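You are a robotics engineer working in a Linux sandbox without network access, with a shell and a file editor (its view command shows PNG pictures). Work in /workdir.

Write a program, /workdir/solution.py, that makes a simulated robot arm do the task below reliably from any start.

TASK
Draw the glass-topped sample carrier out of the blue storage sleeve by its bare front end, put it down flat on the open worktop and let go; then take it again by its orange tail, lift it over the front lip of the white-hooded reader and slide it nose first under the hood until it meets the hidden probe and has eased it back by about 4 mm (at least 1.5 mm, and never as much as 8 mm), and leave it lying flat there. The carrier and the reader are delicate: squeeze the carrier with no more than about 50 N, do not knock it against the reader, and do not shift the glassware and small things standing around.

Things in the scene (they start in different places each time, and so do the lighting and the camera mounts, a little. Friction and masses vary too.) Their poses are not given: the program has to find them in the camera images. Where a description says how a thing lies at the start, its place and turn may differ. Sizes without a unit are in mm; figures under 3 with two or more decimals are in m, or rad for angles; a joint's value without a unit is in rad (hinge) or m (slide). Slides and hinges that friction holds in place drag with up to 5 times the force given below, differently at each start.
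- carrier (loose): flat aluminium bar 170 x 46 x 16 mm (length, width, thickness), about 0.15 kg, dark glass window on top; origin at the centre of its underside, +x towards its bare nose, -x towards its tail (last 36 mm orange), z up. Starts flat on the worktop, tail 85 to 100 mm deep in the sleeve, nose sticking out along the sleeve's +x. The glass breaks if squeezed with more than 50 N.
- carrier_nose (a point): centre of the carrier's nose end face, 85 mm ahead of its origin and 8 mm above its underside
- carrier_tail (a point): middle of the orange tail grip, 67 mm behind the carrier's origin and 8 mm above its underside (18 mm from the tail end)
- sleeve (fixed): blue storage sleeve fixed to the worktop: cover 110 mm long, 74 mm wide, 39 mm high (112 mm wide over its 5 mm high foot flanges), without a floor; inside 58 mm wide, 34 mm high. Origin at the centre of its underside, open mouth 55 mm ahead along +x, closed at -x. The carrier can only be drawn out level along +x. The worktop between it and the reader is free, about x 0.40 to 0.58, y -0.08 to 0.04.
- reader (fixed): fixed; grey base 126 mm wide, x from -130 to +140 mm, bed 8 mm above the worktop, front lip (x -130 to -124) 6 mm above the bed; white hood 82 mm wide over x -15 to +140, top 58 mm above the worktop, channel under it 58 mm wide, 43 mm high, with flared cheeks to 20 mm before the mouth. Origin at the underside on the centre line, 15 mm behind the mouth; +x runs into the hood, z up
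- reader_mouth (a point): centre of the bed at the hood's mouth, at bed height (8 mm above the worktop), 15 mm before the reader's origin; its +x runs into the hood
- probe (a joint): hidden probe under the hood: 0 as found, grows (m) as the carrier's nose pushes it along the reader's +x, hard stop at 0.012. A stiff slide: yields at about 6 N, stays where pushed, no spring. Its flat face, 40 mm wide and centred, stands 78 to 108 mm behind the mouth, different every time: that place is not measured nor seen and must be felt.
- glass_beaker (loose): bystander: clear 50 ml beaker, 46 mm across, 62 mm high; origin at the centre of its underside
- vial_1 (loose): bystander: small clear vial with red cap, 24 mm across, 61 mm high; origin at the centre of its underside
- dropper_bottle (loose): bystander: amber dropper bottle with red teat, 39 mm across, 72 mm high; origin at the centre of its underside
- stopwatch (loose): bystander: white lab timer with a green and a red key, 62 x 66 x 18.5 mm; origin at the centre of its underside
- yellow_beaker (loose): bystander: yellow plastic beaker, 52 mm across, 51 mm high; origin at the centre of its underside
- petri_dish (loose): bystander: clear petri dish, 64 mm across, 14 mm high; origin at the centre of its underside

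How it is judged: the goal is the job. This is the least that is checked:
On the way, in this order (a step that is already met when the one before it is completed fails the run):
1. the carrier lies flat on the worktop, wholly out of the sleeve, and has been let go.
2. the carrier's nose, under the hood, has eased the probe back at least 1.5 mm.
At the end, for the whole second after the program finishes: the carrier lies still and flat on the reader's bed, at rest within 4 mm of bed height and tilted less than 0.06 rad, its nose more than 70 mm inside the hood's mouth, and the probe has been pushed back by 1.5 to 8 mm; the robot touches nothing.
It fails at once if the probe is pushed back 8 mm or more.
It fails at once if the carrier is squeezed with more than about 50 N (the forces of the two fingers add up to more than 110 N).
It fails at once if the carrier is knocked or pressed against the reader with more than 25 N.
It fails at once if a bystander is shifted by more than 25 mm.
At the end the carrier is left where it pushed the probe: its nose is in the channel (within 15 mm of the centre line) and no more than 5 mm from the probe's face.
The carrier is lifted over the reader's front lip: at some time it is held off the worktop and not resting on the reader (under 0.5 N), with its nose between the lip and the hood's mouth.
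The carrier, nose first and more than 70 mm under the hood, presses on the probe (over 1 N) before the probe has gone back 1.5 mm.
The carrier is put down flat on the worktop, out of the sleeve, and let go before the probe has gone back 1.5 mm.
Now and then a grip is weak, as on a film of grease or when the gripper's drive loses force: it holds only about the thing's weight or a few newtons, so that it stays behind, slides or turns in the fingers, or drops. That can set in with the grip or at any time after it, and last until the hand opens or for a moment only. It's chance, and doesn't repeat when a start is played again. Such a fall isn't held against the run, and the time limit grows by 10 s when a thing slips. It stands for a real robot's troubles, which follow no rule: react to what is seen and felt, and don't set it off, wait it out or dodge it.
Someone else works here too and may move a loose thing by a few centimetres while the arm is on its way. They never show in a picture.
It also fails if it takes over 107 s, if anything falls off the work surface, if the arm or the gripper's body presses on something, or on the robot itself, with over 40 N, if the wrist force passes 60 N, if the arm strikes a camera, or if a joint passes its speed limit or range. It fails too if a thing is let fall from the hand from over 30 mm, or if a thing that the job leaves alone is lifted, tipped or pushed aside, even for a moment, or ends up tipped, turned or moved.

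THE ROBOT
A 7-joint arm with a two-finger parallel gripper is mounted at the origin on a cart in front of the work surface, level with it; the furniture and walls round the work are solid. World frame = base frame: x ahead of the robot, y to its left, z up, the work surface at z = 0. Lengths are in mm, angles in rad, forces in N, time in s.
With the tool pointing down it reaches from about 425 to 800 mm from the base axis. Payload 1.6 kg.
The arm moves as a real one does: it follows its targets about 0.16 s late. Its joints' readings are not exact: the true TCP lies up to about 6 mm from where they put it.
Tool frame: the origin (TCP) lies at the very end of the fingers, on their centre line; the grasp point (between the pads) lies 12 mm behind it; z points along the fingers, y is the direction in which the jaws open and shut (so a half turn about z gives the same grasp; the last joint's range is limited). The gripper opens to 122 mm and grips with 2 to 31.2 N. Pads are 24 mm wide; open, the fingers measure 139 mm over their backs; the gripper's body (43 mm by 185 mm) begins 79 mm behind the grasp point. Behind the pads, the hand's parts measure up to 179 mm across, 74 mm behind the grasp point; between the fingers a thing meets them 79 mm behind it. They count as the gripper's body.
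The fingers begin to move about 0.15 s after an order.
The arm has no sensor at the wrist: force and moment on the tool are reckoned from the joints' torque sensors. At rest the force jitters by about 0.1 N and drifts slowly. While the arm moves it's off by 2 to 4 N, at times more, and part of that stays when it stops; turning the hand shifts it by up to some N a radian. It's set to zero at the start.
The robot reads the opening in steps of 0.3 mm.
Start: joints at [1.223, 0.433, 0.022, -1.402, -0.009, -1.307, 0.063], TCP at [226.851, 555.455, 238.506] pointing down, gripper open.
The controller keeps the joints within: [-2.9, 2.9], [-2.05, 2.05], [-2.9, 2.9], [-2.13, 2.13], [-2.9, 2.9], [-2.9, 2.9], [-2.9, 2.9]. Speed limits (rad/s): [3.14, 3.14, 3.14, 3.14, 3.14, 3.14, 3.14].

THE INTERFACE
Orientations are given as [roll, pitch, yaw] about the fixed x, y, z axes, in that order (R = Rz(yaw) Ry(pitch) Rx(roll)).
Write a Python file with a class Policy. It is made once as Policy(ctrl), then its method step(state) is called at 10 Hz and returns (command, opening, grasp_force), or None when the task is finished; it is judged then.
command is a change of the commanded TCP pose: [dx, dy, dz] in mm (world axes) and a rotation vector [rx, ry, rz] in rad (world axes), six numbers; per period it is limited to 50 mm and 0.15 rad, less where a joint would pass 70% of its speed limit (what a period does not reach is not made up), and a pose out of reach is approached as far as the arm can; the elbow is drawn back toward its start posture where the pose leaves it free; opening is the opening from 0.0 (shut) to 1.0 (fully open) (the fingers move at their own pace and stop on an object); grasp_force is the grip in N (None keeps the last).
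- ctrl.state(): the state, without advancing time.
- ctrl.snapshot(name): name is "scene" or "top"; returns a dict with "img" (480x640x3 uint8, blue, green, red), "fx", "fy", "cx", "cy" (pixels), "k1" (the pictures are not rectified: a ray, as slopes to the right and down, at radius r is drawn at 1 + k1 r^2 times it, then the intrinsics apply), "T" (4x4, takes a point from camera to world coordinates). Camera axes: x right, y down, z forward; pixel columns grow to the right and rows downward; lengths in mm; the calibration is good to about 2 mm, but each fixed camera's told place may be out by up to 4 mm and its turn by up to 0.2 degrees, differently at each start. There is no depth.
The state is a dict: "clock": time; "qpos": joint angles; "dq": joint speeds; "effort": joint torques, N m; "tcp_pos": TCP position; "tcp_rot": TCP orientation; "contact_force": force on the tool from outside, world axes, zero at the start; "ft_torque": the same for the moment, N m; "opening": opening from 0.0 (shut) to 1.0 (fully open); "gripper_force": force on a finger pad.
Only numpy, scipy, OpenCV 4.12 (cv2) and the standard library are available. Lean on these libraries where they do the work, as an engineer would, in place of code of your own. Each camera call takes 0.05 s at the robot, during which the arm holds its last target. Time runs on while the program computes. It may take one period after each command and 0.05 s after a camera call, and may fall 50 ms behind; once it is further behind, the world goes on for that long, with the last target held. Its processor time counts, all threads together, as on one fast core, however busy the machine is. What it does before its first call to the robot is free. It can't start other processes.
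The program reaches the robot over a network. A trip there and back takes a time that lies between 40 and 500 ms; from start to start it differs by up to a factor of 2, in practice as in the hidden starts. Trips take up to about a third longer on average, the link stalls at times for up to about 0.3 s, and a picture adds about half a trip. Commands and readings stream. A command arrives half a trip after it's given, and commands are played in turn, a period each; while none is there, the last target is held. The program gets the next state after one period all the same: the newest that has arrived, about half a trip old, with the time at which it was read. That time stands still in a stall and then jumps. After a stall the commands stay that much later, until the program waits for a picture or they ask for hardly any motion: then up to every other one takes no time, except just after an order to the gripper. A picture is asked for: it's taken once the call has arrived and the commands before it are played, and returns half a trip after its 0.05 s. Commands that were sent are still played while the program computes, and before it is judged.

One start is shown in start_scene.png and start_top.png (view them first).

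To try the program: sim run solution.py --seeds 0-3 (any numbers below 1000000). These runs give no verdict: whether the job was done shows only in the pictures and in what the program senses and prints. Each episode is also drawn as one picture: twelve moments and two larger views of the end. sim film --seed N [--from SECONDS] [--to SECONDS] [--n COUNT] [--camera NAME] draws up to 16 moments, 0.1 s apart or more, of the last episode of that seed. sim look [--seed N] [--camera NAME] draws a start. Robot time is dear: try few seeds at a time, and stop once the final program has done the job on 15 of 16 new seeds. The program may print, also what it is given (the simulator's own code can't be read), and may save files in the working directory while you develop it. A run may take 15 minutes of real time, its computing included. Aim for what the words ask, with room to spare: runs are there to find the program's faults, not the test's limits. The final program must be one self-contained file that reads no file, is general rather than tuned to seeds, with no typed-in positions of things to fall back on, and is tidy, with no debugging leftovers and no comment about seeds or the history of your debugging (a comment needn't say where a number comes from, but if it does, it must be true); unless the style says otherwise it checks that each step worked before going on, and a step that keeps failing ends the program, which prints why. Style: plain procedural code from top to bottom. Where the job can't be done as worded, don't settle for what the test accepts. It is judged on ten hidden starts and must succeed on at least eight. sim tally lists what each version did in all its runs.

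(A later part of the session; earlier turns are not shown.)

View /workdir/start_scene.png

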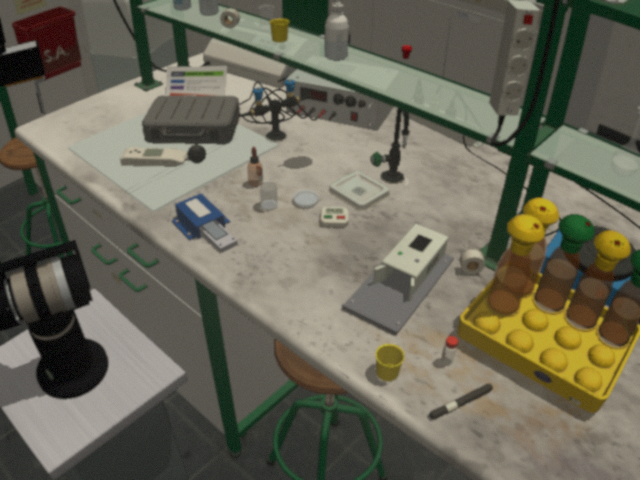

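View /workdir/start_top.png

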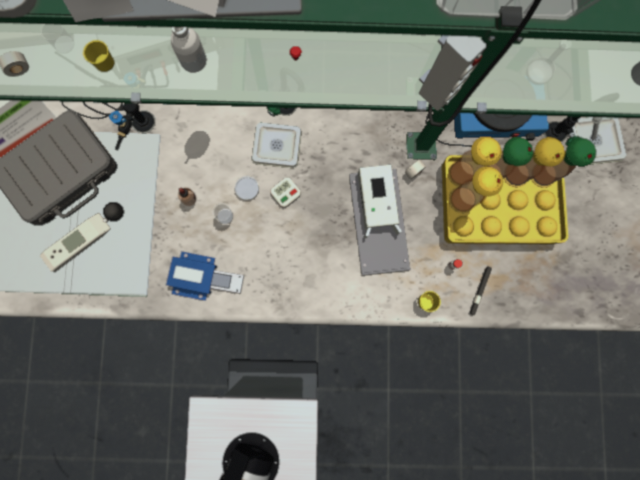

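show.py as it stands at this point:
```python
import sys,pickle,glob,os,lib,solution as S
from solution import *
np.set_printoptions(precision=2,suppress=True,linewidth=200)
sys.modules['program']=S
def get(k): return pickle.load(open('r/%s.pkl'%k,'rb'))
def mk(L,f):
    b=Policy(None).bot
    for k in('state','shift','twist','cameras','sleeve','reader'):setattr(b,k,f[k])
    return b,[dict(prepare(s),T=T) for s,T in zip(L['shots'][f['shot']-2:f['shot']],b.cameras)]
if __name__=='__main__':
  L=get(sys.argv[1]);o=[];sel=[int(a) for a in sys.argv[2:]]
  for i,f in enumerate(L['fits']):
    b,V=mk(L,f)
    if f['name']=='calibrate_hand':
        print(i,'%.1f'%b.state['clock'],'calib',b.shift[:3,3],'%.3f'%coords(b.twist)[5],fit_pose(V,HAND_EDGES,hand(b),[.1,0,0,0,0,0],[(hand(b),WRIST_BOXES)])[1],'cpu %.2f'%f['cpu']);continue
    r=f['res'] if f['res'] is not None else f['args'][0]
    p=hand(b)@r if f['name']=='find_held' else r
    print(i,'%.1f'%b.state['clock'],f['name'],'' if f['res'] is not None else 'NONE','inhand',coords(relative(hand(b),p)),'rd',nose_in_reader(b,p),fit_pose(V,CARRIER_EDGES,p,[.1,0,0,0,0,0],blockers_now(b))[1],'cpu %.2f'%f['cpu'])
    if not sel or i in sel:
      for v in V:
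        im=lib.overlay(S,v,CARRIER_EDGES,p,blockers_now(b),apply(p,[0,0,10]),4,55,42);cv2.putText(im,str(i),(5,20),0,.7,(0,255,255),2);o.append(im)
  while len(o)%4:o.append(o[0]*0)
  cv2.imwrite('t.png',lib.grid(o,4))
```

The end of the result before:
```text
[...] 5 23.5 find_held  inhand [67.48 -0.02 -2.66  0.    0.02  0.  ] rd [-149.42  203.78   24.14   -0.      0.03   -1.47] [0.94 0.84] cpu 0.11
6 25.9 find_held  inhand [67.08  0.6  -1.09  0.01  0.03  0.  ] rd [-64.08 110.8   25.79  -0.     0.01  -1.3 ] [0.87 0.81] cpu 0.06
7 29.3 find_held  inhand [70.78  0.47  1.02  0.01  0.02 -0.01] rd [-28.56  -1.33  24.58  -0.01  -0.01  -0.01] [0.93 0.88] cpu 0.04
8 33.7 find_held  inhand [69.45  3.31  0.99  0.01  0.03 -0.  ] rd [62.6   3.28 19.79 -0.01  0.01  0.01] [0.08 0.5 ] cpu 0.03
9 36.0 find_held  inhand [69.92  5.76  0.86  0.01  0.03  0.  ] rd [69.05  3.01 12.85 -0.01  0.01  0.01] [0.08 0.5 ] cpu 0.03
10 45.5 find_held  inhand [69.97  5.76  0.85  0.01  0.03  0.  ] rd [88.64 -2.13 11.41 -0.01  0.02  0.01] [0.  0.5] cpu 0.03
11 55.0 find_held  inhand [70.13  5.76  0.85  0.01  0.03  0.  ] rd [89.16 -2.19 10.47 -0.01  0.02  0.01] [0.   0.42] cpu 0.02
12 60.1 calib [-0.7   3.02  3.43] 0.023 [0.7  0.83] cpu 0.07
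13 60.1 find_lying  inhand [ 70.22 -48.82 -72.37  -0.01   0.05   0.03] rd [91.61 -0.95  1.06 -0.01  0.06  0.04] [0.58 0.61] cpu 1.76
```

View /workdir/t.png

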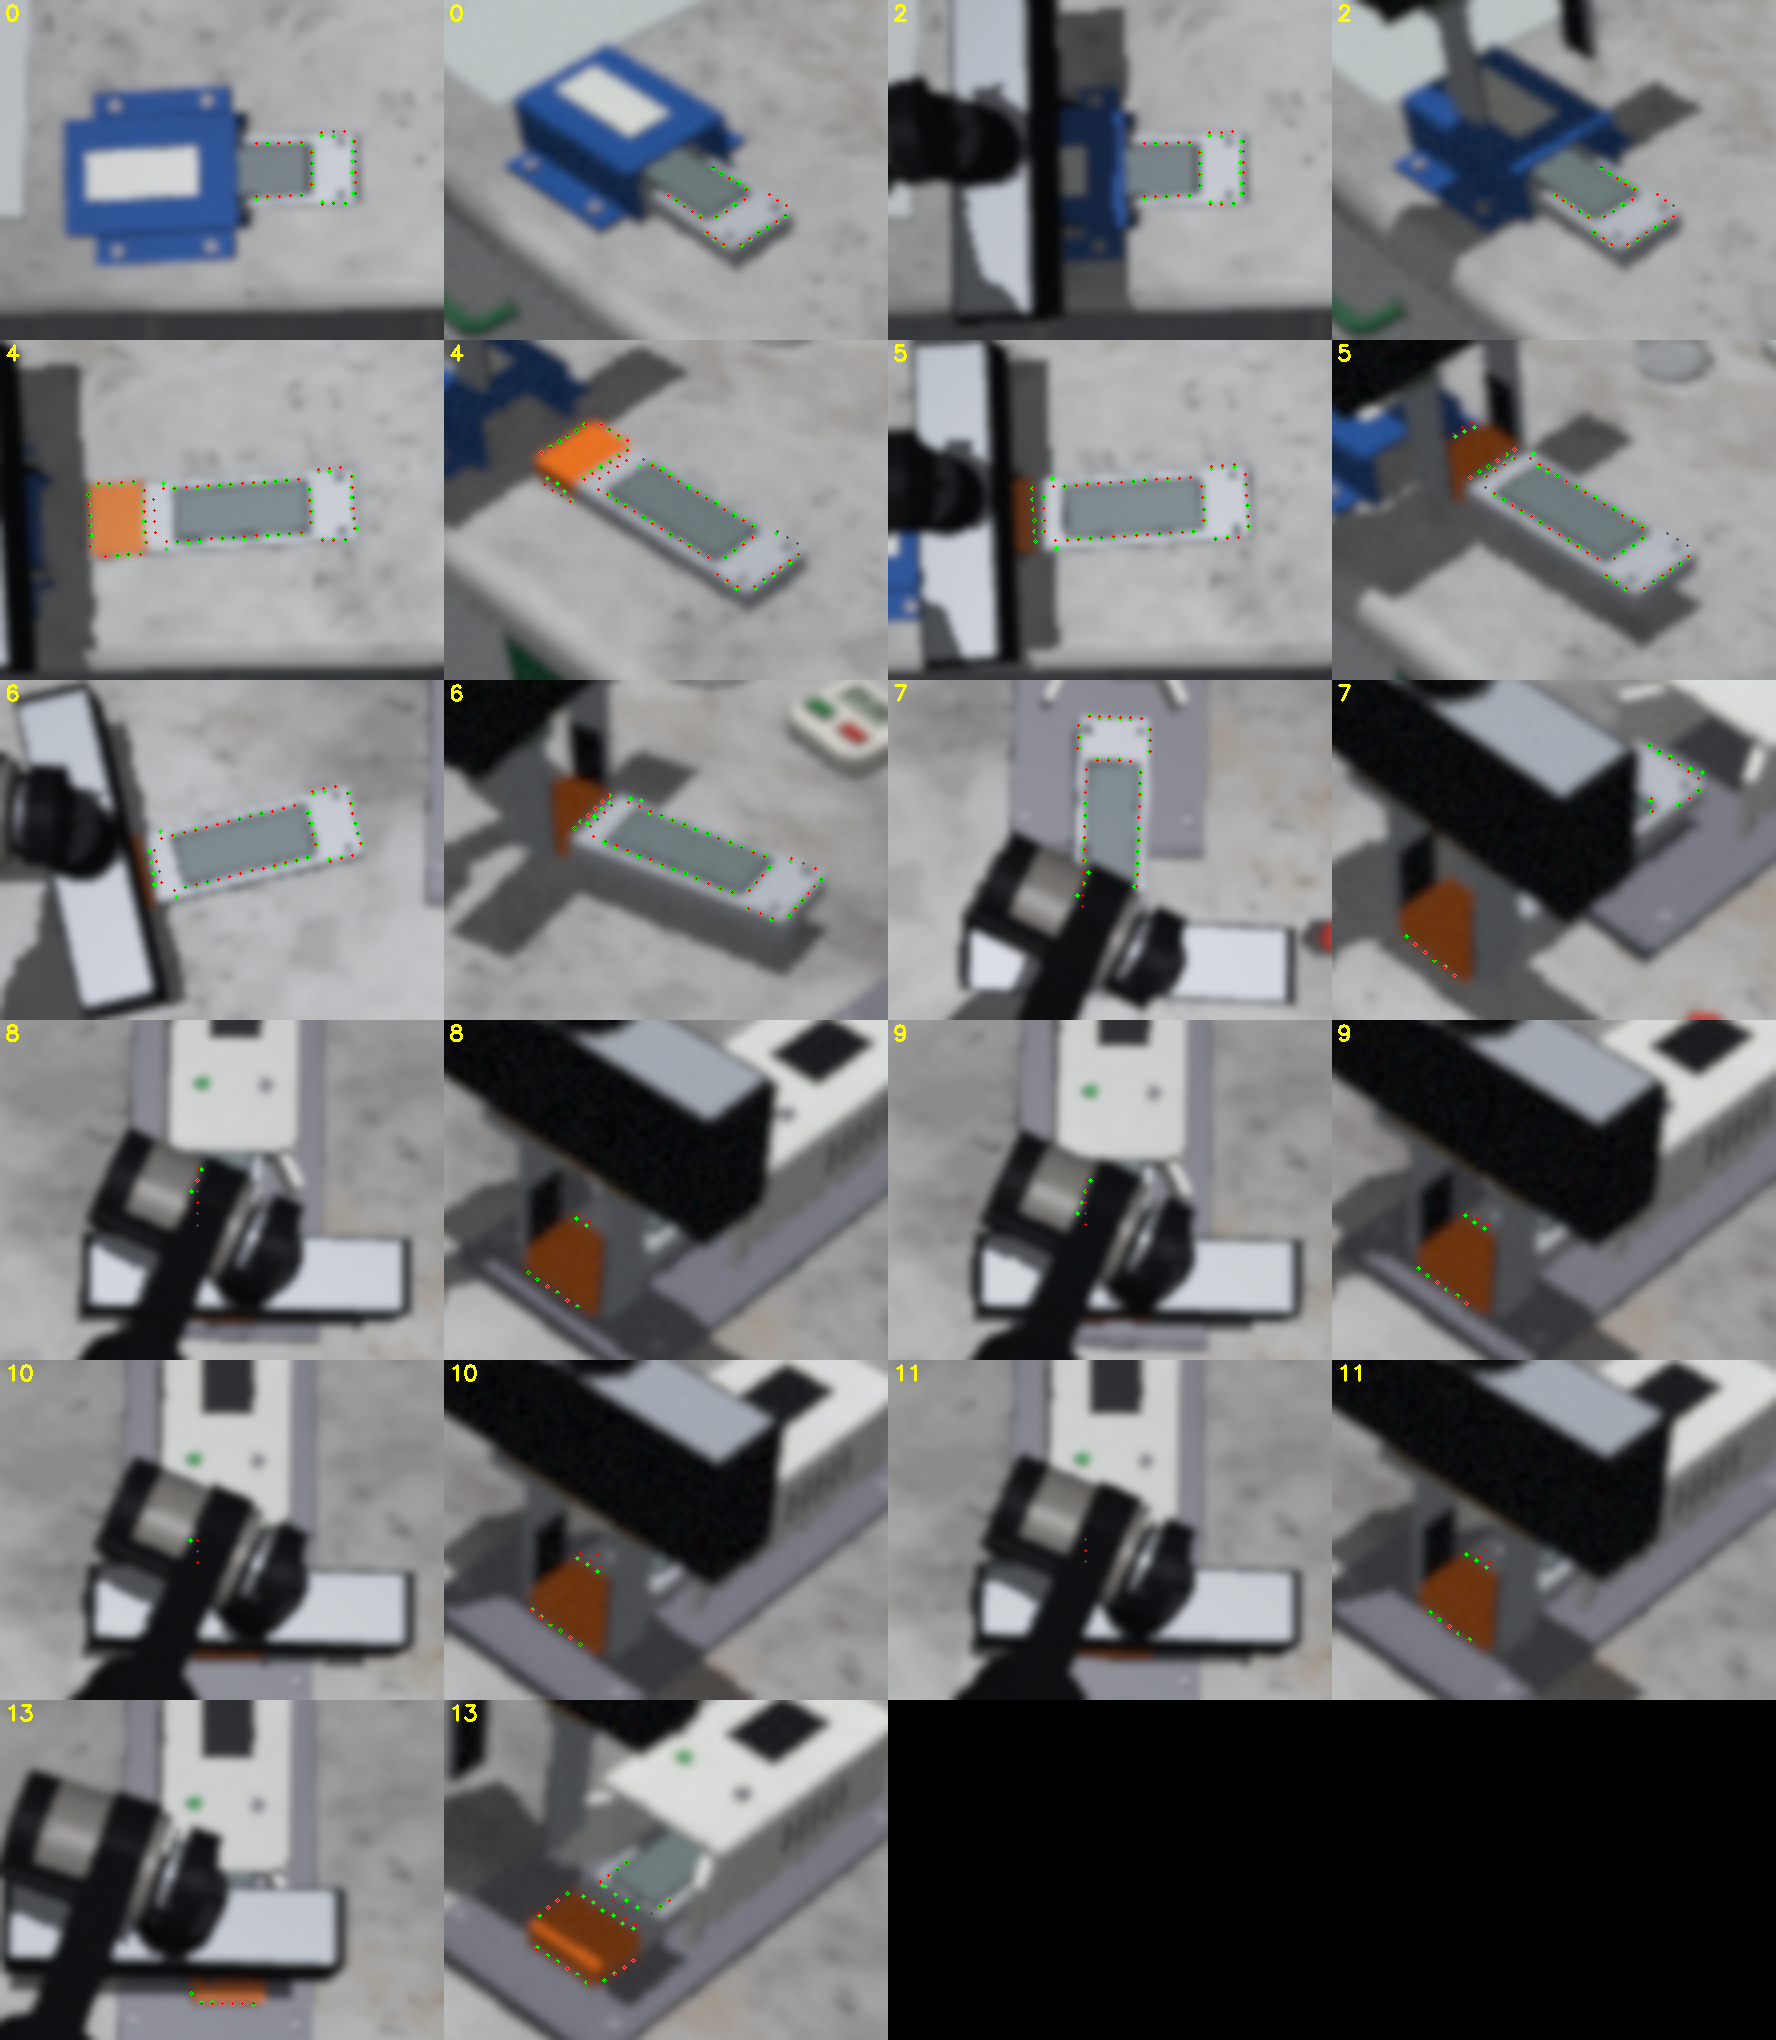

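```bash
cd /workdir; cat > tr.py <<'E'
from show import *
L=get(sys.argv[1]);t0,t1,k=float(sys.argv[2]),float(sys.argv[3]),int(sys.argv[4])
R=L['fits'][0]['reader'];Ri=np.linalg.inv(R)
for l in L['log'][::k]:
    if t0<=l['clock']<=t1:
        h=Ri@frame(*l['tcp_pos'],*l['tcp_rot'])@FLIP
        print('%.1f'%l['clock'],l['tag'][-22:],coords(Ri@l['target'])[:3],coords(h)[:3],(coords(h)[3:]*1000).astype(int),'F',l['contact_force']@R[:3,:3],'M',l['ft_torque']@R[:3,:3],'g %.1f %.0f'%(l['opening']*122,l['gripper_force']),'q4 %.2f'%l['qpos'][3])
E
python3 tr.py 3596_1419 6 36 5;python3 tr.py 3596_1419 36 59 2
```

```text
6.2 draw_out/grasp/move [-183.28  352.97   57.08] [-185.57  394.22   59.3 ] [   -7     0 -1502] F [-2.06 -2.13 -0.1 ] M [-0.13  0.12 -0.07] g 72.1 0 q4 -1.97
6.7 draw_out/grasp/move [-182.72  341.58   23.07] [-182.28  346.06   55.02] [   -2     4 -1500] F [-1.99 -2.27  0.04] M [-0.15  0.14 -0.07] g 72.1 0 q4 -2.00
7.2 draw_out/grasp/move [-182.72  341.58   20.41] [-182.74  341.74   22.65] [   -4     2 -1498] F [-1.5  -4.54 -1.23] M [-0.24  0.09 -0.04] g 72.1 0 q4 -2.03
7.7 draw_out/grasp/move [-182.72  341.58   13.51] [-182.72  341.52   19.17] [   -5     2 -1498] F [-1.73 -4.61 -1.28] M [-0.23  0.11 -0.04] g 72.1 0 q4 -2.03
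8.2 draw_out/grasp/move [-182.72  341.58    6.36] [-182.72  341.43   12.01] [   -5     2 -1498] F [-1.67 -4.41 -1.86] M [-0.2   0.09 -0.04] g 72.1 0 q4 -2.04
8.7 draw_out/grasp/move [-182.72  341.58    1.36] [-182.73  341.46    4.99] [   -5     2 -1498] F [-1.99 -3.34 -2.25] M [-0.11  0.1  -0.06] g 72.1 0 q4 -2.04
9.2 draw_out/grasp/set_gap [-182.72  341.58    1.36] [-182.73  341.44    1.31] [   -5     2 -1498] F [-1.92 -3.1  -2.26] M [-0.1   0.11 -0.06] g 72.1 0 q4 -2.04
9.8 draw_out/grasp/set_gap [-182.72  341.58    1.36] [-182.74  341.45    1.25] [   -5     2 -1498] F [-1.87 -3.07 -2.17] M [-0.1   0.11 -0.05] g 54.8 0 q4 -2.04
10.2 draw_out/move [-182.22  338.73    1.58] [-182.66  341.48    1.28] [   -4     2 -1500] F [-1.85 -3.05 -1.97] M [-0.12  0.11 -0.08] g 46.0 30 q4 -2.04
10.7 draw_out/move [-178.59  318.05    3.14] [-181.93  337.51    1.25] [   -5     3 -1489] F [-1.68 -2.89 -1.62] M [-0.01  0.07 -0.04] g 46.0 30 q4 -2.04
11.2 draw_out/move [-176.52  296.37    3.27] [-178.8   313.55    1.33] [   -8     1 -1497] F [-1.83 -2.52 -1.55] M [ 0.04  0.04 -0.05] g 46.0 30 q4 -2.04
11.8 draw_out/move [-174.12  274.71    3.27] [-176.68  291.5     2.9 ] [   -6     1 -1499] F [-2.53 -3.03 -4.9 ] M [-0.15  0.14 -0.09] g 46.0 30 q4 -2.05
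12.2 draw_out/move [-167.66  253.52    3.27] [-174.65  269.83    2.8 ] [   -7     2 -1489] F [-1.48 -3.11 -4.56] M [-0.16  0.06 -0.05] g 46.0 30 q4 -2.05
12.8 draw_out/move [-165.74  231.84    3.27] [-166.79  249.35    4.9 ] [   -1     3 -1467] F [-2.18 -3.45 -4.9 ] M [-0.2   0.11 -0.08] g 46.0 30 q4 -2.03
13.2 draw_out/move [-164.45  217.3     1.27] [-165.35  227.86    3.27] [   -5     2 -1466] F [-2.26 -3.2  -4.64] M [-0.2   0.12 -0.08] g 46.0 30 q4 -2.03
13.8 raw_out/let_go/set_gap [-164.45  217.3     1.27] [-164.67  215.59    1.31] [   -5     2 -1469] F [-1.61 -2.36 -3.93] M [-0.03  0.07 -0.05] g 46.0 30 q4 -2.02
14.2 ut/let_go/set_gap/hold [-164.45  217.3     1.27] [-164.27  216.23    1.33] [   -4     2 -1472] F [-1.4  -2.   -2.65] M [-0.01  0.08 -0.05] g 48.7 0 q4 -2.02
14.8 draw_out/inspect/move [-164.28  217.09   35.19] [-164.18  217.52    1.37] [   -4     2 -1469] F [-1.97 -2.37 -3.07] M [-0.03  0.11 -0.07] g 58.1 0 q4 -2.02
15.2 draw_out/inspect/move [-168.27  258.02   61.8 ] [-164.4   217.75   45.69] [  -11     4 -1468] F [-2.03 -4.16 -0.84] M [-0.22  0.11 -0.06] g 58.1 0 q4 -1.99
15.7 draw_out/inspect/move [-175.06  325.63   61.8 ] [-166.31  270.33   62.94] [   -4     3 -1469] F [ 1.13 -3.63 -1.47] M [-0.17 -0.08  0.05] g 58.1 0 q4 -1.98
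16.2 draw_out/inspect/move [-181.63  390.99   61.8 ] [-175.18  336.12   62.9 ] [   -4     2 -1473] F [-2.01 -4.15 -0.48] M [-0.23  0.13 -0.08] g 58.1 0 q4 -1.98
16.7 _out/inspect/look/hold [-182.53  400.01   61.8 ] [-183.24  399.64   63.24] [   -2     5 -1459] F [-3.22 -3.15 -2.66] M [-0.08  0.21 -0.11] g 58.1 0 q4 -1.96
17.9 load_reader/grasp/move [-178.21  366.46   55.74] [-181.38  397.6    61.55] [   -4     2 -1471] F [-2.82 -2.09 -2.27] M [-0.04  0.16 -0.1 ] g 68.9 0 q4 -1.96
18.4 load_reader/grasp/move [-176.74  354.98   22.92] [-176.14  358.57   51.75] [   -3     3 -1494] F [ 0.75 -4.31 -0.33] M [-0.26 -0.05  0.05] g 72.1 0 q4 -1.99
18.9 load_reader/grasp/move [-176.74  354.98   20.33] [-176.82  354.86   22.06] [   -5     2 -1494] F [-0.7  -2.65 -2.39] M [-0.06  0.02 -0.01] g 72.1 0 q4 -2.01
19.4 load_reader/grasp/move [-176.74  354.98   13.42] [-176.73  354.93   18.96] [   -5     2 -1494] F [-1.16 -3.26 -1.39] M [-0.15  0.06 -0.03] g 72.1 0 q4 -2.01
19.9 load_reader/grasp/move [-176.74  354.98    6.28] [-176.72  354.84   12.06] [   -5     2 -1494] F [-0.72 -3.33 -1.32] M [-0.16  0.05 -0.02] g 72.1 0 q4 -2.02
20.4 load_reader/grasp/move [-176.74  354.98    1.28] [-176.77  354.83    4.76] [   -5     2 -1494] F [-2.32 -2.79 -0.99] M [-0.13  0.15 -0.07] g 72.1 0 q4 -2.02
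20.9 d_reader/grasp/set_gap [-176.74  354.98    1.28] [-176.73  354.88    1.23] [   -5     2 -1494] F [-1.99 -2.98 -1.54] M [-0.12  0.12 -0.07] g 72.1 0 q4 -2.03
21.4 d_reader/grasp/set_gap [-176.74  354.98    1.28] [-176.75  354.83    1.19] [   -5     2 -1494] F [-1.95 -2.89 -1.45] M [-0.12  0.11 -0.06] g 54.8 0 q4 -2.03
21.9 er/bring_in/steer/move [-176.77  354.97    4.16] [-177.02  354.89    1.16] [   -6     2 -1494] F [-2.02 -2.98 -1.36] M [-0.13  0.11 -0.06] g 45.7 30 q4 -2.03
22.4 er/bring_in/steer/move [-177.02  354.91   24.3 ] [-181.53  353.99    3.19] [  -19     0 -1496] F [-2.03 -2.69 -2.5 ] M [-0.03  0.12 -0.05] g 45.7 30 q4 -2.03
22.9 ing_in/steer/look/hold [-177.06  354.9    27.18] [-177.13  354.78   25.56] [   -4     2 -1492] F [-1.43 -2.77 -3.41] M [ 0.02  0.09 -0.06] g 45.7 30 q4 -2.01
24.0 er/bring_in/steer/move [-159.89  326.62   26.49] [-176.12  354.56   27.52] [   -4     1 -1485] F [-1.   -2.65 -2.92] M [ 0.01  0.08 -0.03] g 45.7 30 q4 -2.01
24.5 er/bring_in/steer/move [-135.27  285.58   25.52] [-154.82  318.01   27.6 ] [   -4    -5 -1434] F [-1.5  -3.07 -3.18] M [ 0.01  0.1  -0.06] g 45.7 30 q4 -1.98
25.0 er/bring_in/steer/move [-117.94  256.39   24.84] [-130.59  277.29   25.16] [   -8   -16 -1360] F [-1.88 -1.62 -3.56] M [ 0.12  0.15 -0.08] g 45.7 30 q4 -1.93
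26.1 er/bring_in/steer/move [-120.56  249.66   24.73] [-117.88  256.39   23.93] [   -9   -21 -1323] F [-1.62 -3.11 -3.72] M [ 0.03  0.13 -0.08] g 45.7 30 q4 -1.91
26.6 er/bring_in/steer/move [-138.73  198.62   23.93] [-123.75  241.97   23.96] [  -10   -22 -1260] F [-1.01 -3.41 -2.7 ] M [-0.02  0.13 -0.05] g 45.7 30 q4 -1.93
27.1 er/bring_in/steer/move [-155.57  141.92   23.09] [-141.66  187.81   23.51] [  -12   -24 -1098] F [-0.41 -3.63 -3.65] M [-0.02  0.11 -0.05] g 45.7 30 q4 -1.98
27.6 er/bring_in/steer/move [-185.47   86.87   21.42] [-158.72  131.62   22.69] [ -14  -27 -916] F [-0.67 -3.93 -5.36] M [ 0.01  0.19 -0.12] g 45.7 30 q4 -2.01
28.1 er/bring_in/steer/move [-198.05   20.29   19.48] [-188.81   75.03   20.97] [ -15  -25 -500] F [-1.57 -3.26 -4.16] M [-0.05  0.31 -0.16] g 45.7 30 q4 -2.07
28.6 ing_in/steer/look/hold [-196.4    -0.95   18.9 ] [-200.05    8.97   21.91] [-16 -29 -97] F [ 1.39 -2.19 -4.35] M [-0.07  0.16 -0.07] g 45.7 30 q4 -2.05
29.6 er/bring_in/steer/move [-190.41   -1.77   17.41] [-196.25   -1.     18.72] [-13 -26 -25] F [ 0.83 -1.42 -3.55] M [-0.05  0.17 -0.05] g 45.7 30 q4 -2.02
30.1 er/bring_in/steer/move [-175.78   -1.77   17.24] [-187.91   -1.79   17.28] [-13 -16 -12] F [ 0.74 -1.99 -2.13] M [-0.1   0.11 -0.08] g 45.7 30 q4 -2.00
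30.6 er/bring_in/steer/move [-161.14   -1.77   17.08] [-173.68   -1.87   17.08] [-13 -16 -12] F [ 0.27 -2.44 -4.11] M [-0.11  0.23 -0.09] g 45.7 30 q4 -1.96
31.1 er/bring_in/steer/move [-146.5    -1.77   16.91] [-159.07   -1.88   16.91] [-13 -16 -12] F [ 0.49 -2.25 -2.9 ] M [-0.12  0.16 -0.09] g 45.7 30 q4 -1.92
31.6 er/bring_in/steer/move [-131.86   -1.77   16.75] [-144.16   -1.89   16.79] [-13 -16 -12] F [ 0.23 -2.52 -3.27] M [-0.13  0.18 -0.11] g 45.7 30 q4 -1.89
32.1 er/bring_in/steer/move [-117.22   -1.77   16.58] [-129.53   -1.88   16.57] [-13 -16 -12] F [ 0.71 -2.49 -3.49] M [-0.11  0.16 -0.1 ] g 45.7 30 q4 -1.85
32.6 er/bring_in/steer/move [-104.54   -1.77   16.44] [-114.87   -1.85   16.42] [-13 -16 -12] F [-1.05 -3.32 -3.98] M [-0.17  0.3  -0.14] g 45.7 30 q4 -1.81
33.1 er/bring_in/steer/move [-103.94   -1.85   16.29] [-104.44   -1.81   16.31] [-13 -16 -12] F [-0.11 -2.05 -2.47] M [-0.11  0.17 -0.08] g 45.7 30 q4 -1.79
34.2 er/bring_in/steer/move [-101.19   -3.81   12.65] [-103.87   -2.13   15.62] [-12 -16 -13] F [ 0.37 -2.02 -2.93] M [-0.1   0.17 -0.08] g 45.7 30 q4 -1.79
34.7 er/bring_in/steer/move [-99.23  -4.16   7.58] [-100.27   -3.1    11.69] [-12 -23 -16] F [ 1.01 -1.7  -3.53] M [-0.08  0.15 -0.06] g 45.7 30 q4 -1.78
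35.2 ing_in/steer/look/hold [-98.71  -4.16   6.01] [-98.44  -4.55   8.94] [-13 -24 -12] F [-1.07 -0.89  5.57] M [ 0.26  0.63 -0.05] g 45.7 30 q4 -1.78
36.2 _reader/feel_for_probe [-97.81  -4.16   6.01] [-98.06  -4.91   8.92] [-13 -24 -14] F [-1.55 -0.72  7.21] M [ 0.31  0.72 -0.06] g 45.7 30 q4 -1.78
36.4 _reader/feel_for_probe [-97.21  -4.16   6.01] [-98.04  -4.92   8.92] [-13 -24 -14] F [-2.23 -0.35  7.7 ] M [ 0.37  0.82 -0.04] g 45.7 30 q4 -1.78
36.6 _reader/feel_for_probe [-96.61  -4.16   6.01] [-97.25  -5.43   8.95] [-14 -25 -15] F [-2.02 -0.38  7.65] M [ 0.37  0.76 -0.05] g 45.7 30 q4 -1.77
36.8 _reader/feel_for_probe [-96.01  -4.16   6.01] [-96.53  -5.93   8.93] [-14 -26 -15] F [-2.08 -0.59  7.72] M [ 0.32  0.76 -0.05] g 45.7 30 q4 -1.77
37.0 _reader/feel_for_probe [-95.41  -4.16   6.01] [-95.87  -6.43   9.  ] [-15 -27 -16] F [-1.23 -0.86  7.03] M [ 0.26  0.64 -0.04] g 45.7 30 q4 -1.77
37.2 _reader/feel_for_probe [-94.81  -4.16   6.01] [-95.75  -6.46   8.94] [-14 -26 -16] F [-1.68 -0.16  7.79] M [ 0.36  0.75 -0.03] g 45.7 30 q4 -1.77
37.4 _reader/feel_for_probe [-94.21  -4.16   6.01] [-94.91  -6.95   9.  ] [-15 -27 -16] F [-1.17 -0.63  7.44] M [ 0.28  0.64 -0.04] g 45.7 30 q4 -1.77
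37.6 _reader/feel_for_probe [-93.61  -4.16   6.01] [-94.35  -7.19   8.97] [-15 -27 -16] F [-0.81 -0.68  7.23] M [ 0.25  0.62 -0.02] g 45.7 30 q4 -1.77
37.8 _reader/feel_for_probe [-93.01  -4.16   6.01] [-94.3   -7.27   8.94] [-15 -26 -16] F [-1.37 -0.7   7.57] M [ 0.28  0.72 -0.03] g 45.7 30 q4 -1.76
38.0 _reader/feel_for_probe [-92.41  -4.16   6.01] [-93.49  -7.67   8.94] [-15 -26 -16] F [-1.57 -0.19  7.  ] M [ 0.31  0.67 -0.02] g 45.7 30 q4 -1.76
38.2 _reader/feel_for_probe [-91.81  -4.16   6.01] [-93.36  -7.72   8.94] [-15 -26 -16] F [-2.06 -0.74  7.53] M [ 0.27  0.74 -0.03] g 45.7 30 q4 -1.76
38.4 _reader/feel_for_probe [-91.21  -4.16   6.01] [-92.72  -8.03   8.99] [-15 -26 -17] F [-1.83 -1.15  7.46] M [ 0.24  0.76 -0.05] g 45.7 30 q4 -1.76
38.6 _reader/feel_for_probe [-90.61  -4.16   6.01] [-91.89  -8.38   8.96] [-15 -27 -18] F [-1.13 -1.44  6.89] M [ 0.22  0.66 -0.06] g 45.7 30 q4 -1.76
38.8 _reader/feel_for_probe [-90.01  -4.16   6.01] [-91.88  -8.39   8.93] [-14 -25 -18] F [-1.72 -1.12  7.6 ] M [ 0.27  0.76 -0.05] g 45.7 30 q4 -1.76
39.0 _reader/feel_for_probe [-89.41  -4.16   6.01] [-91.16  -8.78   8.96] [-15 -26 -18] F [-1.59 -1.22  7.33] M [ 0.23  0.71 -0.05] g 45.7 30 q4 -1.76
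39.2 _reader/feel_for_probe [-88.81  -4.16   6.01] [-90.48  -9.04   8.98] [-15 -26 -18] F [-1.11 -1.46  7.18] M [ 0.19  0.64 -0.05] g 45.7 30 q4 -1.75
39.4 _reader/feel_for_probe [-88.21  -4.16   6.01] [-90.02  -9.22   8.98] [-15 -26 -18] F [-1.09 -1.07  7.29] M [ 0.2   0.63 -0.02] g 45.7 30 q4 -1.75
39.6 _reader/feel_for_probe [-87.61  -4.16   6.01] [-89.49  -9.37   8.97] [-16 -26 -18] F [-1.21 -1.25  7.51] M [ 0.17  0.64 -0.01] g 45.7 30 q4 -1.75
39.8 _reader/feel_for_probe [-87.01  -4.16   6.01] [-88.96  -9.4    8.96] [-16 -26 -17] F [-1.37 -1.51  7.86] M [ 0.15  0.64 -0.01] g 45.7 30 q4 -1.75
40.0 _reader/feel_for_probe [-86.41  -4.16   6.01] [-88.38  -9.38   8.97] [-16 -26 -17] F [-1.58 -1.7   7.91] M [ 0.13  0.66 -0.03] g 45.7 30 q4 -1.75
40.2 _reader/feel_for_probe [-85.81  -4.16   6.01] [-87.8   -9.41   8.96] [-16 -26 -17] F [-1.82 -1.74  7.67] M [ 0.14  0.68 -0.03] g 45.7 30 q4 -1.75
40.4 _reader/feel_for_probe [-85.21  -4.16   6.01] [-87.22  -9.43   8.97] [-16 -26 -17] F [-1.79 -1.79  7.58] M [ 0.14  0.69 -0.03] g 45.7 30 q4 -1.74
40.6 _reader/feel_for_probe [-84.61  -4.16   6.01] [-86.64  -9.42   8.96] [-16 -26 -17] F [-1.85 -1.99  7.58] M [ 0.13  0.69 -0.04] g 45.7 30 q4 -1.74
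40.8 _reader/feel_for_probe [-84.01  -4.16   6.01] [-86.04  -9.39   8.96] [-15 -26 -17] F [-2.37 -1.83  7.72] M [ 0.15  0.72 -0.03] g 45.7 30 q4 -1.74
41.0 _reader/feel_for_probe [-83.41  -4.16   6.01] [-85.5   -9.42   8.95] [-15 -26 -17] F [-2.21 -1.72  7.69] M [ 0.15  0.7  -0.02] g 45.7 30 q4 -1.74
41.2 _reader/feel_for_probe [-82.81  -4.16   6.01] [-84.95  -9.41   8.97] [-15 -26 -17] F [-2.31 -1.84  7.69] M [ 0.14  0.73 -0.03] g 45.7 30 q4 -1.74
41.4 _reader/feel_for_probe [-82.21  -4.16   6.01] [-84.44  -9.41   8.94] [-15 -26 -17] F [-1.99 -1.64  7.31] M [ 0.16  0.71 -0.02] g 45.7 30 q4 -1.74
41.6 _reader/feel_for_probe [-81.61  -4.16   6.01] [-83.85  -9.4    8.94] [-15 -26 -17] F [-2.   -1.47  7.29] M [ 0.18  0.72 -0.01] g 45.7 30 q4 -1.74
41.8 _reader/feel_for_probe [-81.01  -4.16   6.01] [-83.36  -9.43   8.94] [-15 -26 -17] F [-2.3  -1.53  7.33] M [ 0.18  0.73 -0.02] g 45.7 30 q4 -1.73
42.0 _reader/feel_for_probe [-80.41  -4.16   6.01] [-82.76  -9.44   8.95] [-15 -26 -17] F [-2.5  -1.67  7.76] M [ 0.18  0.74 -0.02] g 45.7 30 q4 -1.73
42.2 _reader/feel_for_probe [-79.81  -4.16   6.01] [-82.22  -9.41   8.95] [-15 -26 -17] F [-2.47 -1.95  7.52] M [ 0.17  0.74 -0.03] g 45.7 30 q4 -1.73
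42.4 _reader/feel_for_probe [-79.21  -4.16   6.01] [-81.64  -9.42   8.96] [-15 -26 -17] F [-2.37 -1.65  7.23] M [ 0.2   0.75 -0.  ] g 45.7 30 q4 -1.73
42.6 _reader/feel_for_probe [-78.61  -4.16   6.01] [-81.14  -9.43   8.91] [-15 -25 -17] F [-2.29 -1.35  7.03] M [0.23 0.75 0.01] g 45.7 30 q4 -1.73
42.8 _reader/feel_for_probe [-78.01  -4.16   6.01] [-80.61  -9.41   8.91] [-15 -25 -17] F [-2.34 -1.14  7.01] M [0.25 0.76 0.02] g 45.7 30 q4 -1.73
43.0 _reader/feel_for_probe [-77.41  -4.16   6.01] [-80.04  -9.46   8.94] [-15 -25 -17] F [-2.5  -1.29  6.79] M [0.24 0.77 0.01] g 45.7 30 q4 -1.72
43.2 _reader/feel_for_probe [-76.81  -4.16   6.01] [-79.54  -9.43   8.92] [-15 -25 -18] F [-2.55 -1.19  6.89] M [0.26 0.78 0.02] g 45.7 30 q4 -1.72
43.4 _reader/feel_for_probe [-76.21  -4.16   6.01] [-79.    -9.43   8.88] [-15 -25 -17] F [-2.68 -1.29  7.01] M [0.26 0.78 0.01] g 45.7 30 q4 -1.72
43.6 _reader/feel_for_probe [-75.61  -4.16   6.01] [-78.62  -9.4    8.9 ] [-15 -24 -17] F [-2.96 -1.12  7.34] M [0.28 0.81 0.02] g 45.7 30 q4 -1.72
43.8 _reader/feel_for_probe [-75.01  -4.16   6.01] [-78.59  -9.43   8.89] [-15 -23 -17] F [-3.69 -0.97  7.7 ] M [0.32 0.92 0.02] g 45.7 30 q4 -1.72
44.0 _reader/feel_for_probe [-74.41  -4.16   6.01] [-78.58  -9.4    8.89] [-14 -22 -17] F [-4.19 -0.82  8.25] M [0.35 1.   0.03] g 45.7 30 q4 -1.72
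44.2 _reader/feel_for_probe [-73.81  -4.16   6.01] [-78.61  -9.42   8.82] [-14 -21 -17] F [-4.8  -0.56  8.66] M [0.4  1.1  0.03] g 45.7 30 q4 -1.72
44.4 _reader/feel_for_probe [-73.21  -4.16   6.01] [-78.57  -9.39   8.83] [-14 -20 -17] F [-5.31 -0.4   9.23] M [0.44 1.18 0.05] g 45.7 30 q4 -1.72
44.6 _reader/feel_for_probe [-72.61  -4.16   6.01] [-78.6   -9.43   8.79] [-14 -18 -18] F [-6.02 -0.11  9.56] M [0.48 1.28 0.04] g 45.7 30 q4 -1.71
44.8 load_reader/look/hold [-72.61  -4.16   6.01] [-78.59  -9.45   8.77] [-13 -17 -18] F [-6.39  0.24 10.01] M [0.52 1.37 0.06] g 45.7 30 q4 -1.71
45.0 load_reader/press [-72.41  -4.16   6.01] [-78.56  -9.46   8.79] [-13 -16 -18] F [-7.01  0.35 10.38] M [0.58 1.44 0.06] g 45.7 30 q4 -1.71
45.7 load_reader/press [-72.01  -4.16   6.01] [-78.58  -9.4    8.74] [-13 -16 -18] F [-7.03  0.4  10.34] M [0.58 1.46 0.06] g 45.7 30 q4 -1.71
45.9 load_reader/press [-71.61  -4.16   6.01] [-78.6   -9.46   8.77] [-13 -16 -18] F [-7.14  0.44 10.05] M [0.58 1.47 0.06] g 45.7 30 q4 -1.71
46.1 load_reader/press [-71.21  -4.16   6.01] [-78.58  -9.41   8.72] [-12 -15 -18] F [-7.69  0.46 10.75] M [0.63 1.57 0.07] g 45.7 30 q4 -1.71
46.3 load_reader/press [-70.81  -4.16   6.01] [-78.58  -9.44   8.71] [-12 -14 -18] F [-7.95  0.73 11.03] M [0.69 1.62 0.07] g 45.7 30 q4 -1.71
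46.5 load_reader/press [-70.41  -4.16   6.01] [-78.57  -9.43   8.7 ] [-12 -13 -18] F [-8.18  0.8  11.28] M [0.7  1.65 0.09] g 45.7 30 q4 -1.71
46.7 load_reader/press [-70.01  -4.16   6.01] [-78.59  -9.43   8.68] [-12 -12 -18] F [-8.44  0.74 11.6 ] M [0.71 1.72 0.08] g 45.7 30 q4 -1.71
46.9 load_reader/press [-69.61  -4.16   6.01] [-78.59  -9.43   8.66] [-12 -12 -18] F [-8.83  0.92 11.95] M [0.73 1.75 0.07] g 45.7 30 q4 -1.71
47.1 load_reader/press [-69.21  -4.16   6.01] [-78.57  -9.43   8.66] [-12 -11 -18] F [-9.1   1.07 12.27] M [0.76 1.82 0.08] g 45.7 30 q4 -1.71
47.3 load_reader/press [-68.81  -4.16   6.01] [-78.57  -9.43   8.64] [-12 -10 -18] F [-9.5   1.03 12.49] M [0.78 1.88 0.08] g 45.7 30 q4 -1.71
47.5 load_reader/press [-68.41  -4.16   6.01] [-78.59  -9.45   8.62] [-11  -9 -18] F [-9.85  1.25 12.85] M [0.81 1.94 0.1 ] g 45.7 30 q4 -1.71
47.7 load_reader/press [-68.01  -4.16   6.01] [-78.58  -9.46   8.63] [-11  -8 -18] F [-10.09   1.36  13.19] M [0.85 2.   0.09] g 45.7 30 q4 -1.71
47.9 load_reader/press [-67.61  -4.16   6.01] [-78.56  -9.46   8.61] [-11  -7 -18] F [-10.44   1.63  13.46] M [0.88 2.02 0.09] g 45.7 30 q4 -1.71
48.1 load_reader/press [-67.21  -4.16   6.01] [-78.6   -9.45   8.57] [-11  -7 -18] F [-10.77   1.82  13.64] M [0.93 2.08 0.1 ] g 45.7 30 q4 -1.70
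48.3 load_reader/press [-66.81  -4.16   6.01] [-78.54  -9.45   8.6 ] [-11  -6 -18] F [-10.98   2.05  13.94] M [0.99 2.13 0.11] g 45.7 30 q4 -1.70
48.5 load_reader/press [-66.41  -4.16   6.01] [-78.55  -9.42   8.58] [-11  -5 -18] F [-11.32   2.36  14.33] M [1.03 2.17 0.12] g 45.7 30 q4 -1.70
48.7 load_reader/press [-66.01  -4.16   6.01] [-78.61  -9.44   8.55] [-10  -4 -18] F [-11.8    2.75  14.61] M [1.08 2.21 0.13] g 45.7 30 q4 -1.70
48.9 load_reader/press [-65.61  -4.16   6.01] [-78.57  -9.44   8.58] [-10  -4 -18] F [-12.13   2.98  14.91] M [1.12 2.26 0.14] g 45.7 30 q4 -1.70
49.1 load_reader/press [-65.21  -4.16   6.01] [-78.53  -9.45   8.57] [-10  -3 -18] F [-12.3    3.08  15.17] M [1.18 2.3  0.15] g 45.7 30 q4 -1.70
49.3 load_reader/press [-64.81  -4.16   6.01] [-78.58  -9.45   8.54] [-10  -2 -18] F [-12.66   3.11  15.54] M [1.19 2.34 0.14] g 45.7 30 q4 -1.70
49.5 load_reader/press [-64.41  -4.16   6.01] [-78.58  -9.45   8.55] [-10  -1 -18] F [-12.71   3.24  15.55] M [1.22 2.36 0.14] g 45.7 30 q4 -1.70
49.7 load_reader/press [-64.01  -4.16   6.01] [-78.57  -9.45   8.55] [-10   0 -18] F [-13.01   3.32  15.99] M [1.23 2.4  0.14] g 45.7 30 q4 -1.70
49.9 load_reader/press [-63.61  -4.16   6.01] [-78.59  -9.44   8.53] [-10   0 -18] F [-13.42   3.45  16.41] M [1.28 2.43 0.14] g 45.7 30 q4 -1.70
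50.1 load_reader/press [-63.21  -4.16   6.01] [-78.6   -9.44   8.51] [-10   1 -18] F [-13.86   3.58  16.63] M [1.32 2.49 0.15] g 45.7 30 q4 -1.70
50.3 load_reader/press [-62.81  -4.16   6.01] [-78.59  -9.44   8.52] [-10   1 -18] F [-14.15   3.75  16.89] M [1.35 2.56 0.17] g 45.7 30 q4 -1.70
50.5 load_reader/press [-62.41  -4.16   6.01] [-78.61  -9.43   8.51] [-10   2 -18] F [-14.5    3.91  17.11] M [1.38 2.59 0.16] g 45.7 30 q4 -1.70
50.7 load_reader/press [-62.01  -4.16   6.01] [-78.6   -9.44   8.49] [ -9   3 -18] F [-14.98   4.    17.58] M [1.39 2.66 0.16] g 45.7 30 q4 -1.69
50.9 load_reader/press [-61.61  -4.16   6.01] [-78.6   -9.42   8.49] [ -9   4 -18] F [-15.43   4.09  17.8 ] M [1.43 2.73 0.17] g 45.7 30 q4 -1.69
51.1 load_reader/press [-61.21  -4.16   6.01] [-78.58  -9.46   8.5 ] [ -9   5 -18] F [-15.69   4.15  18.25] M [1.44 2.77 0.17] g 45.7 30 q4 -1.69
51.3 load_reader/press [-60.81  -4.16   6.01] [-78.6   -9.42   8.46] [ -9   5 -18] F [-15.98   4.25  18.53] M [1.48 2.82 0.18] g 45.7 30 q4 -1.69
51.5 load_reader/press [-60.41  -4.16   6.01] [-78.6   -9.47   8.47] [ -9   6 -18] F [-16.55   4.52  18.8 ] M [1.5  2.87 0.18] g 45.7 30 q4 -1.69
51.7 load_reader/press [-60.01  -4.16   6.01] [-78.6   -9.48   8.44] [ -8   7 -18] F [-16.94   4.63  18.9 ] M [1.54 2.93 0.18] g 45.7 30 q4 -1.69
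51.9 load_reader/press [-59.61  -4.16   6.01] [-78.56  -9.45   8.48] [ -8   8 -17] F [-17.29   4.91  19.25] M [1.57 2.96 0.21] g 45.7 30 q4 -1.69
52.1 load_reader/press [-59.21  -4.16   6.01] [-78.58  -9.5    8.48] [ -8   8 -18] F [-17.68   5.11  19.55] M [1.62 3.02 0.2 ] g 45.7 30 q4 -1.69
52.3 load_reader/press [-58.81  -4.16   6.01] [-78.58  -9.5    8.44] [ -8   9 -17] F [-18.14   5.37  19.84] M [1.65 3.08 0.21] g 45.7 30 q4 -1.69
52.5 load_reader/press [-58.41  -4.16   6.01] [-78.51  -9.47   8.44] [ -8  10 -17] F [-18.54   5.53  20.32] M [1.68 3.12 0.23] g 45.7 30 q4 -1.69
52.7 load_reader/press [-58.01  -4.16   6.01] [-78.55  -9.51   8.42] [ -7  11 -17] F [-19.     5.55  20.75] M [1.71 3.19 0.22] g 45.7 30 q4 -1.69
52.9 load_reader/press [-57.61  -4.16   6.01] [-78.53  -9.51   8.42] [ -7  11 -17] F [-19.36   5.73  21.02] M [1.74 3.22 0.23] g 45.7 30 q4 -1.69
53.1 load_reader/press [-57.21  -4.16   6.01] [-78.45  -9.52   8.41] [ -7  12 -18] F [-19.65   5.81  21.08] M [1.73 3.29 0.21] g 45.7 30 q4 -1.69
53.3 load_reader/press [-56.81  -4.16   6.01] [-78.46  -9.52   8.4 ] [ -7  13 -17] F [-20.09   6.07  21.57] M [1.78 3.34 0.22] g 45.7 30 q4 -1.69
53.5 load_reader/press [-74.59  -4.16   6.01] [-78.39  -9.57   8.4 ] [ -7  14 -18] F [-20.37   6.13  21.5 ] M [1.74 3.42 0.21] g 45.7 30 q4 -1.68
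53.7 load_reader/press/hold [-74.59  -4.16   6.01] [-78.35  -9.55   8.37] [ -6  14 -18] F [-20.74   6.22  22.03] M [1.74 3.47 0.21] g 45.7 30 q4 -1.68
53.9 load_reader/press/hold [-74.59  -4.16   6.01] [-78.28  -9.56   8.49] [-12  -3 -17] F [-11.15   2.88  17.36] M [1.3  2.25 0.12] g 45.7 30 q4 -1.70
54.1 load_reader/look/hold [-74.59  -4.16   6.01] [-78.23  -9.55   8.48] [-15 -11 -18] F [-8.57  1.24 16.98] M [0.94 1.9  0.02] g 45.7 30 q4 -1.71
54.3 load_reader/look/hold [-74.59  -4.16   6.01] [-78.21  -9.54   8.51] [-15 -11 -17] F [-8.46  1.02 17.22] M [0.92 1.87 0.02] g 45.7 30 q4 -1.71
55.1 load_reader/move [-74.9   -4.29   5.81] [-78.22  -9.57   8.5 ] [-15 -12 -17] F [-8.56  0.96 17.29] M [0.89 1.88 0.01] g 45.7 30 q4 -1.71
55.3 load_reader/move [-75.76  -4.63   5.24] [-78.19  -9.55   8.49] [-15 -12 -17] F [-8.54  0.94 17.24] M [0.91 1.89 0.  ] g 45.7 30 q4 -1.71
55.5 load_reader/move [-76.69  -5.01   4.63] [-78.2   -9.6    8.46] [-15 -13 -18] F [-8.59  0.95 17.82] M [ 0.9   1.89 -0.  ] g 45.7 30 q4 -1.71
55.7 load_reader/move [-77.63  -5.39   4.01] [-78.16  -9.61   8.45] [-15 -16 -17] F [-8.57  1.09 18.72] M [0.93 1.8  0.01] g 45.7 30 q4 -1.71
55.9 load_reader/move [-78.56  -5.76   3.39] [-78.11  -9.59   8.38] [-16 -19 -18] F [-8.47  0.96 19.4 ] M [0.9  1.78 0.  ] g 45.7 30 q4 -1.71
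56.1 load_reader/move [-79.42  -6.11   2.83] [-78.1   -9.64   8.36] [-16 -22 -18] F [-8.21  0.82 20.18] M [ 0.89  1.7  -0.01] g 45.7 30 q4 -1.72
56.3 load_reader/move [-79.73  -6.24   2.62] [-78.03  -9.63   8.33] [-17 -25 -17] F [-7.82  0.62 20.69] M [ 0.88  1.68 -0.02] g 45.7 30 q4 -1.72
56.5 load_reader/hold [-79.73  -6.24   2.62] [-78.03  -9.64   8.27] [-17 -28 -18] F [-7.54  0.44 21.92] M [ 0.85  1.6  -0.03] g 45.7 30 q4 -1.72
56.6 load_reader/hold [-79.73  -6.24   2.62] [-77.97  -9.65   8.27] [-17 -29 -17] F [-7.44  0.33 21.07] M [ 0.85  1.61 -0.02] g 45.7 30 q4 -1.72
56.9 oad_reader/let_go/hold [-79.73  -6.24   2.62] [-78.02  -9.65   8.26] [-17 -29 -17] F [-7.39  0.35 21.11] M [ 0.85  1.62 -0.03] g 45.7 30 q4 -1.72
57.1 oad_reader/let_go/hold [-79.73  -6.24   2.62] [-77.96  -9.65   8.27] [-17 -29 -17] F [-7.45  0.27 21.18] M [ 0.83  1.63 -0.04] g 45.7 30 q4 -1.72
57.3 _reader/let_go/set_gap [-79.73  -6.24   2.62] [-78.    -9.61   8.27] [-17 -29 -17] F [-7.41  0.28 21.2 ] M [ 0.83  1.62 -0.03] g 45.7 30 q4 -1.72
57.5 _reader/let_go/set_gap [-79.73  -6.24   2.62] [-77.96  -9.64   8.3 ] [-17 -29 -17] F [-7.3   0.38 21.2 ] M [ 0.85  1.6  -0.02] g 45.7 30 q4 -1.72
57.7 er/let_go/set_gap/hold [-79.73  -6.24   2.62] [-77.97  -9.62   8.28] [-17 -29 -17] F [-7.18  0.24 20.93] M [ 0.84  1.58 -0.02] g 45.7 30 q4 -1.72
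57.9 er/let_go/set_gap/hold [-79.73  -6.24   2.62] [-75.39 -13.19   7.04] [-20 -42 -24] F [ 0.32 -3.93  5.45] M [-0.18  0.08 -0.11] g 52.8 4 q4 -1.72
58.1 ad_reader/inspect/move [-79.2   -7.3   11.16] [-75.19 -15.62   7.3 ] [-26 -42 -16] F [ 0.83 -4.48  6.57] M [-0.14  0.1  -0.05] g 57.8 4 q4 -1.72
58.3 ad_reader/inspect/move [-77.76 -10.24  34.64] [-75.26 -15.68   7.33] [-26 -41 -18] F [ 0.33 -4.98  7.13] M [-0.26  0.11 -0.12] g 58.1 4 q4 -1.72
58.5 ad_reader/inspect/move [-76.19 -13.45  60.25] [-79.2   -9.32   7.51] [-12 -29 -34] F [ 1.03 -3.14 -3.5 ] M [-0.21  0.05 -0.16] g 58.1 0 q4 -1.73
58.7 ad_reader/inspect/move [-75.82  -4.16  74.84] [-76.9   -6.55  30.77] [-16 -29 -16] F [-1.75 -2.61 -2.94] M [-0.1   0.24 -0.14] g 58.1 0 q4 -1.71
58.9 ad_reader/inspect/move [-77.04  21.66  74.84] [-76.69 -14.05  57.94] [-26 -36 -20] F [-0.63 -1.14 -3.31] M [-0.02  0.2  -0.05] g 58.1 0 q4 -1.69
```

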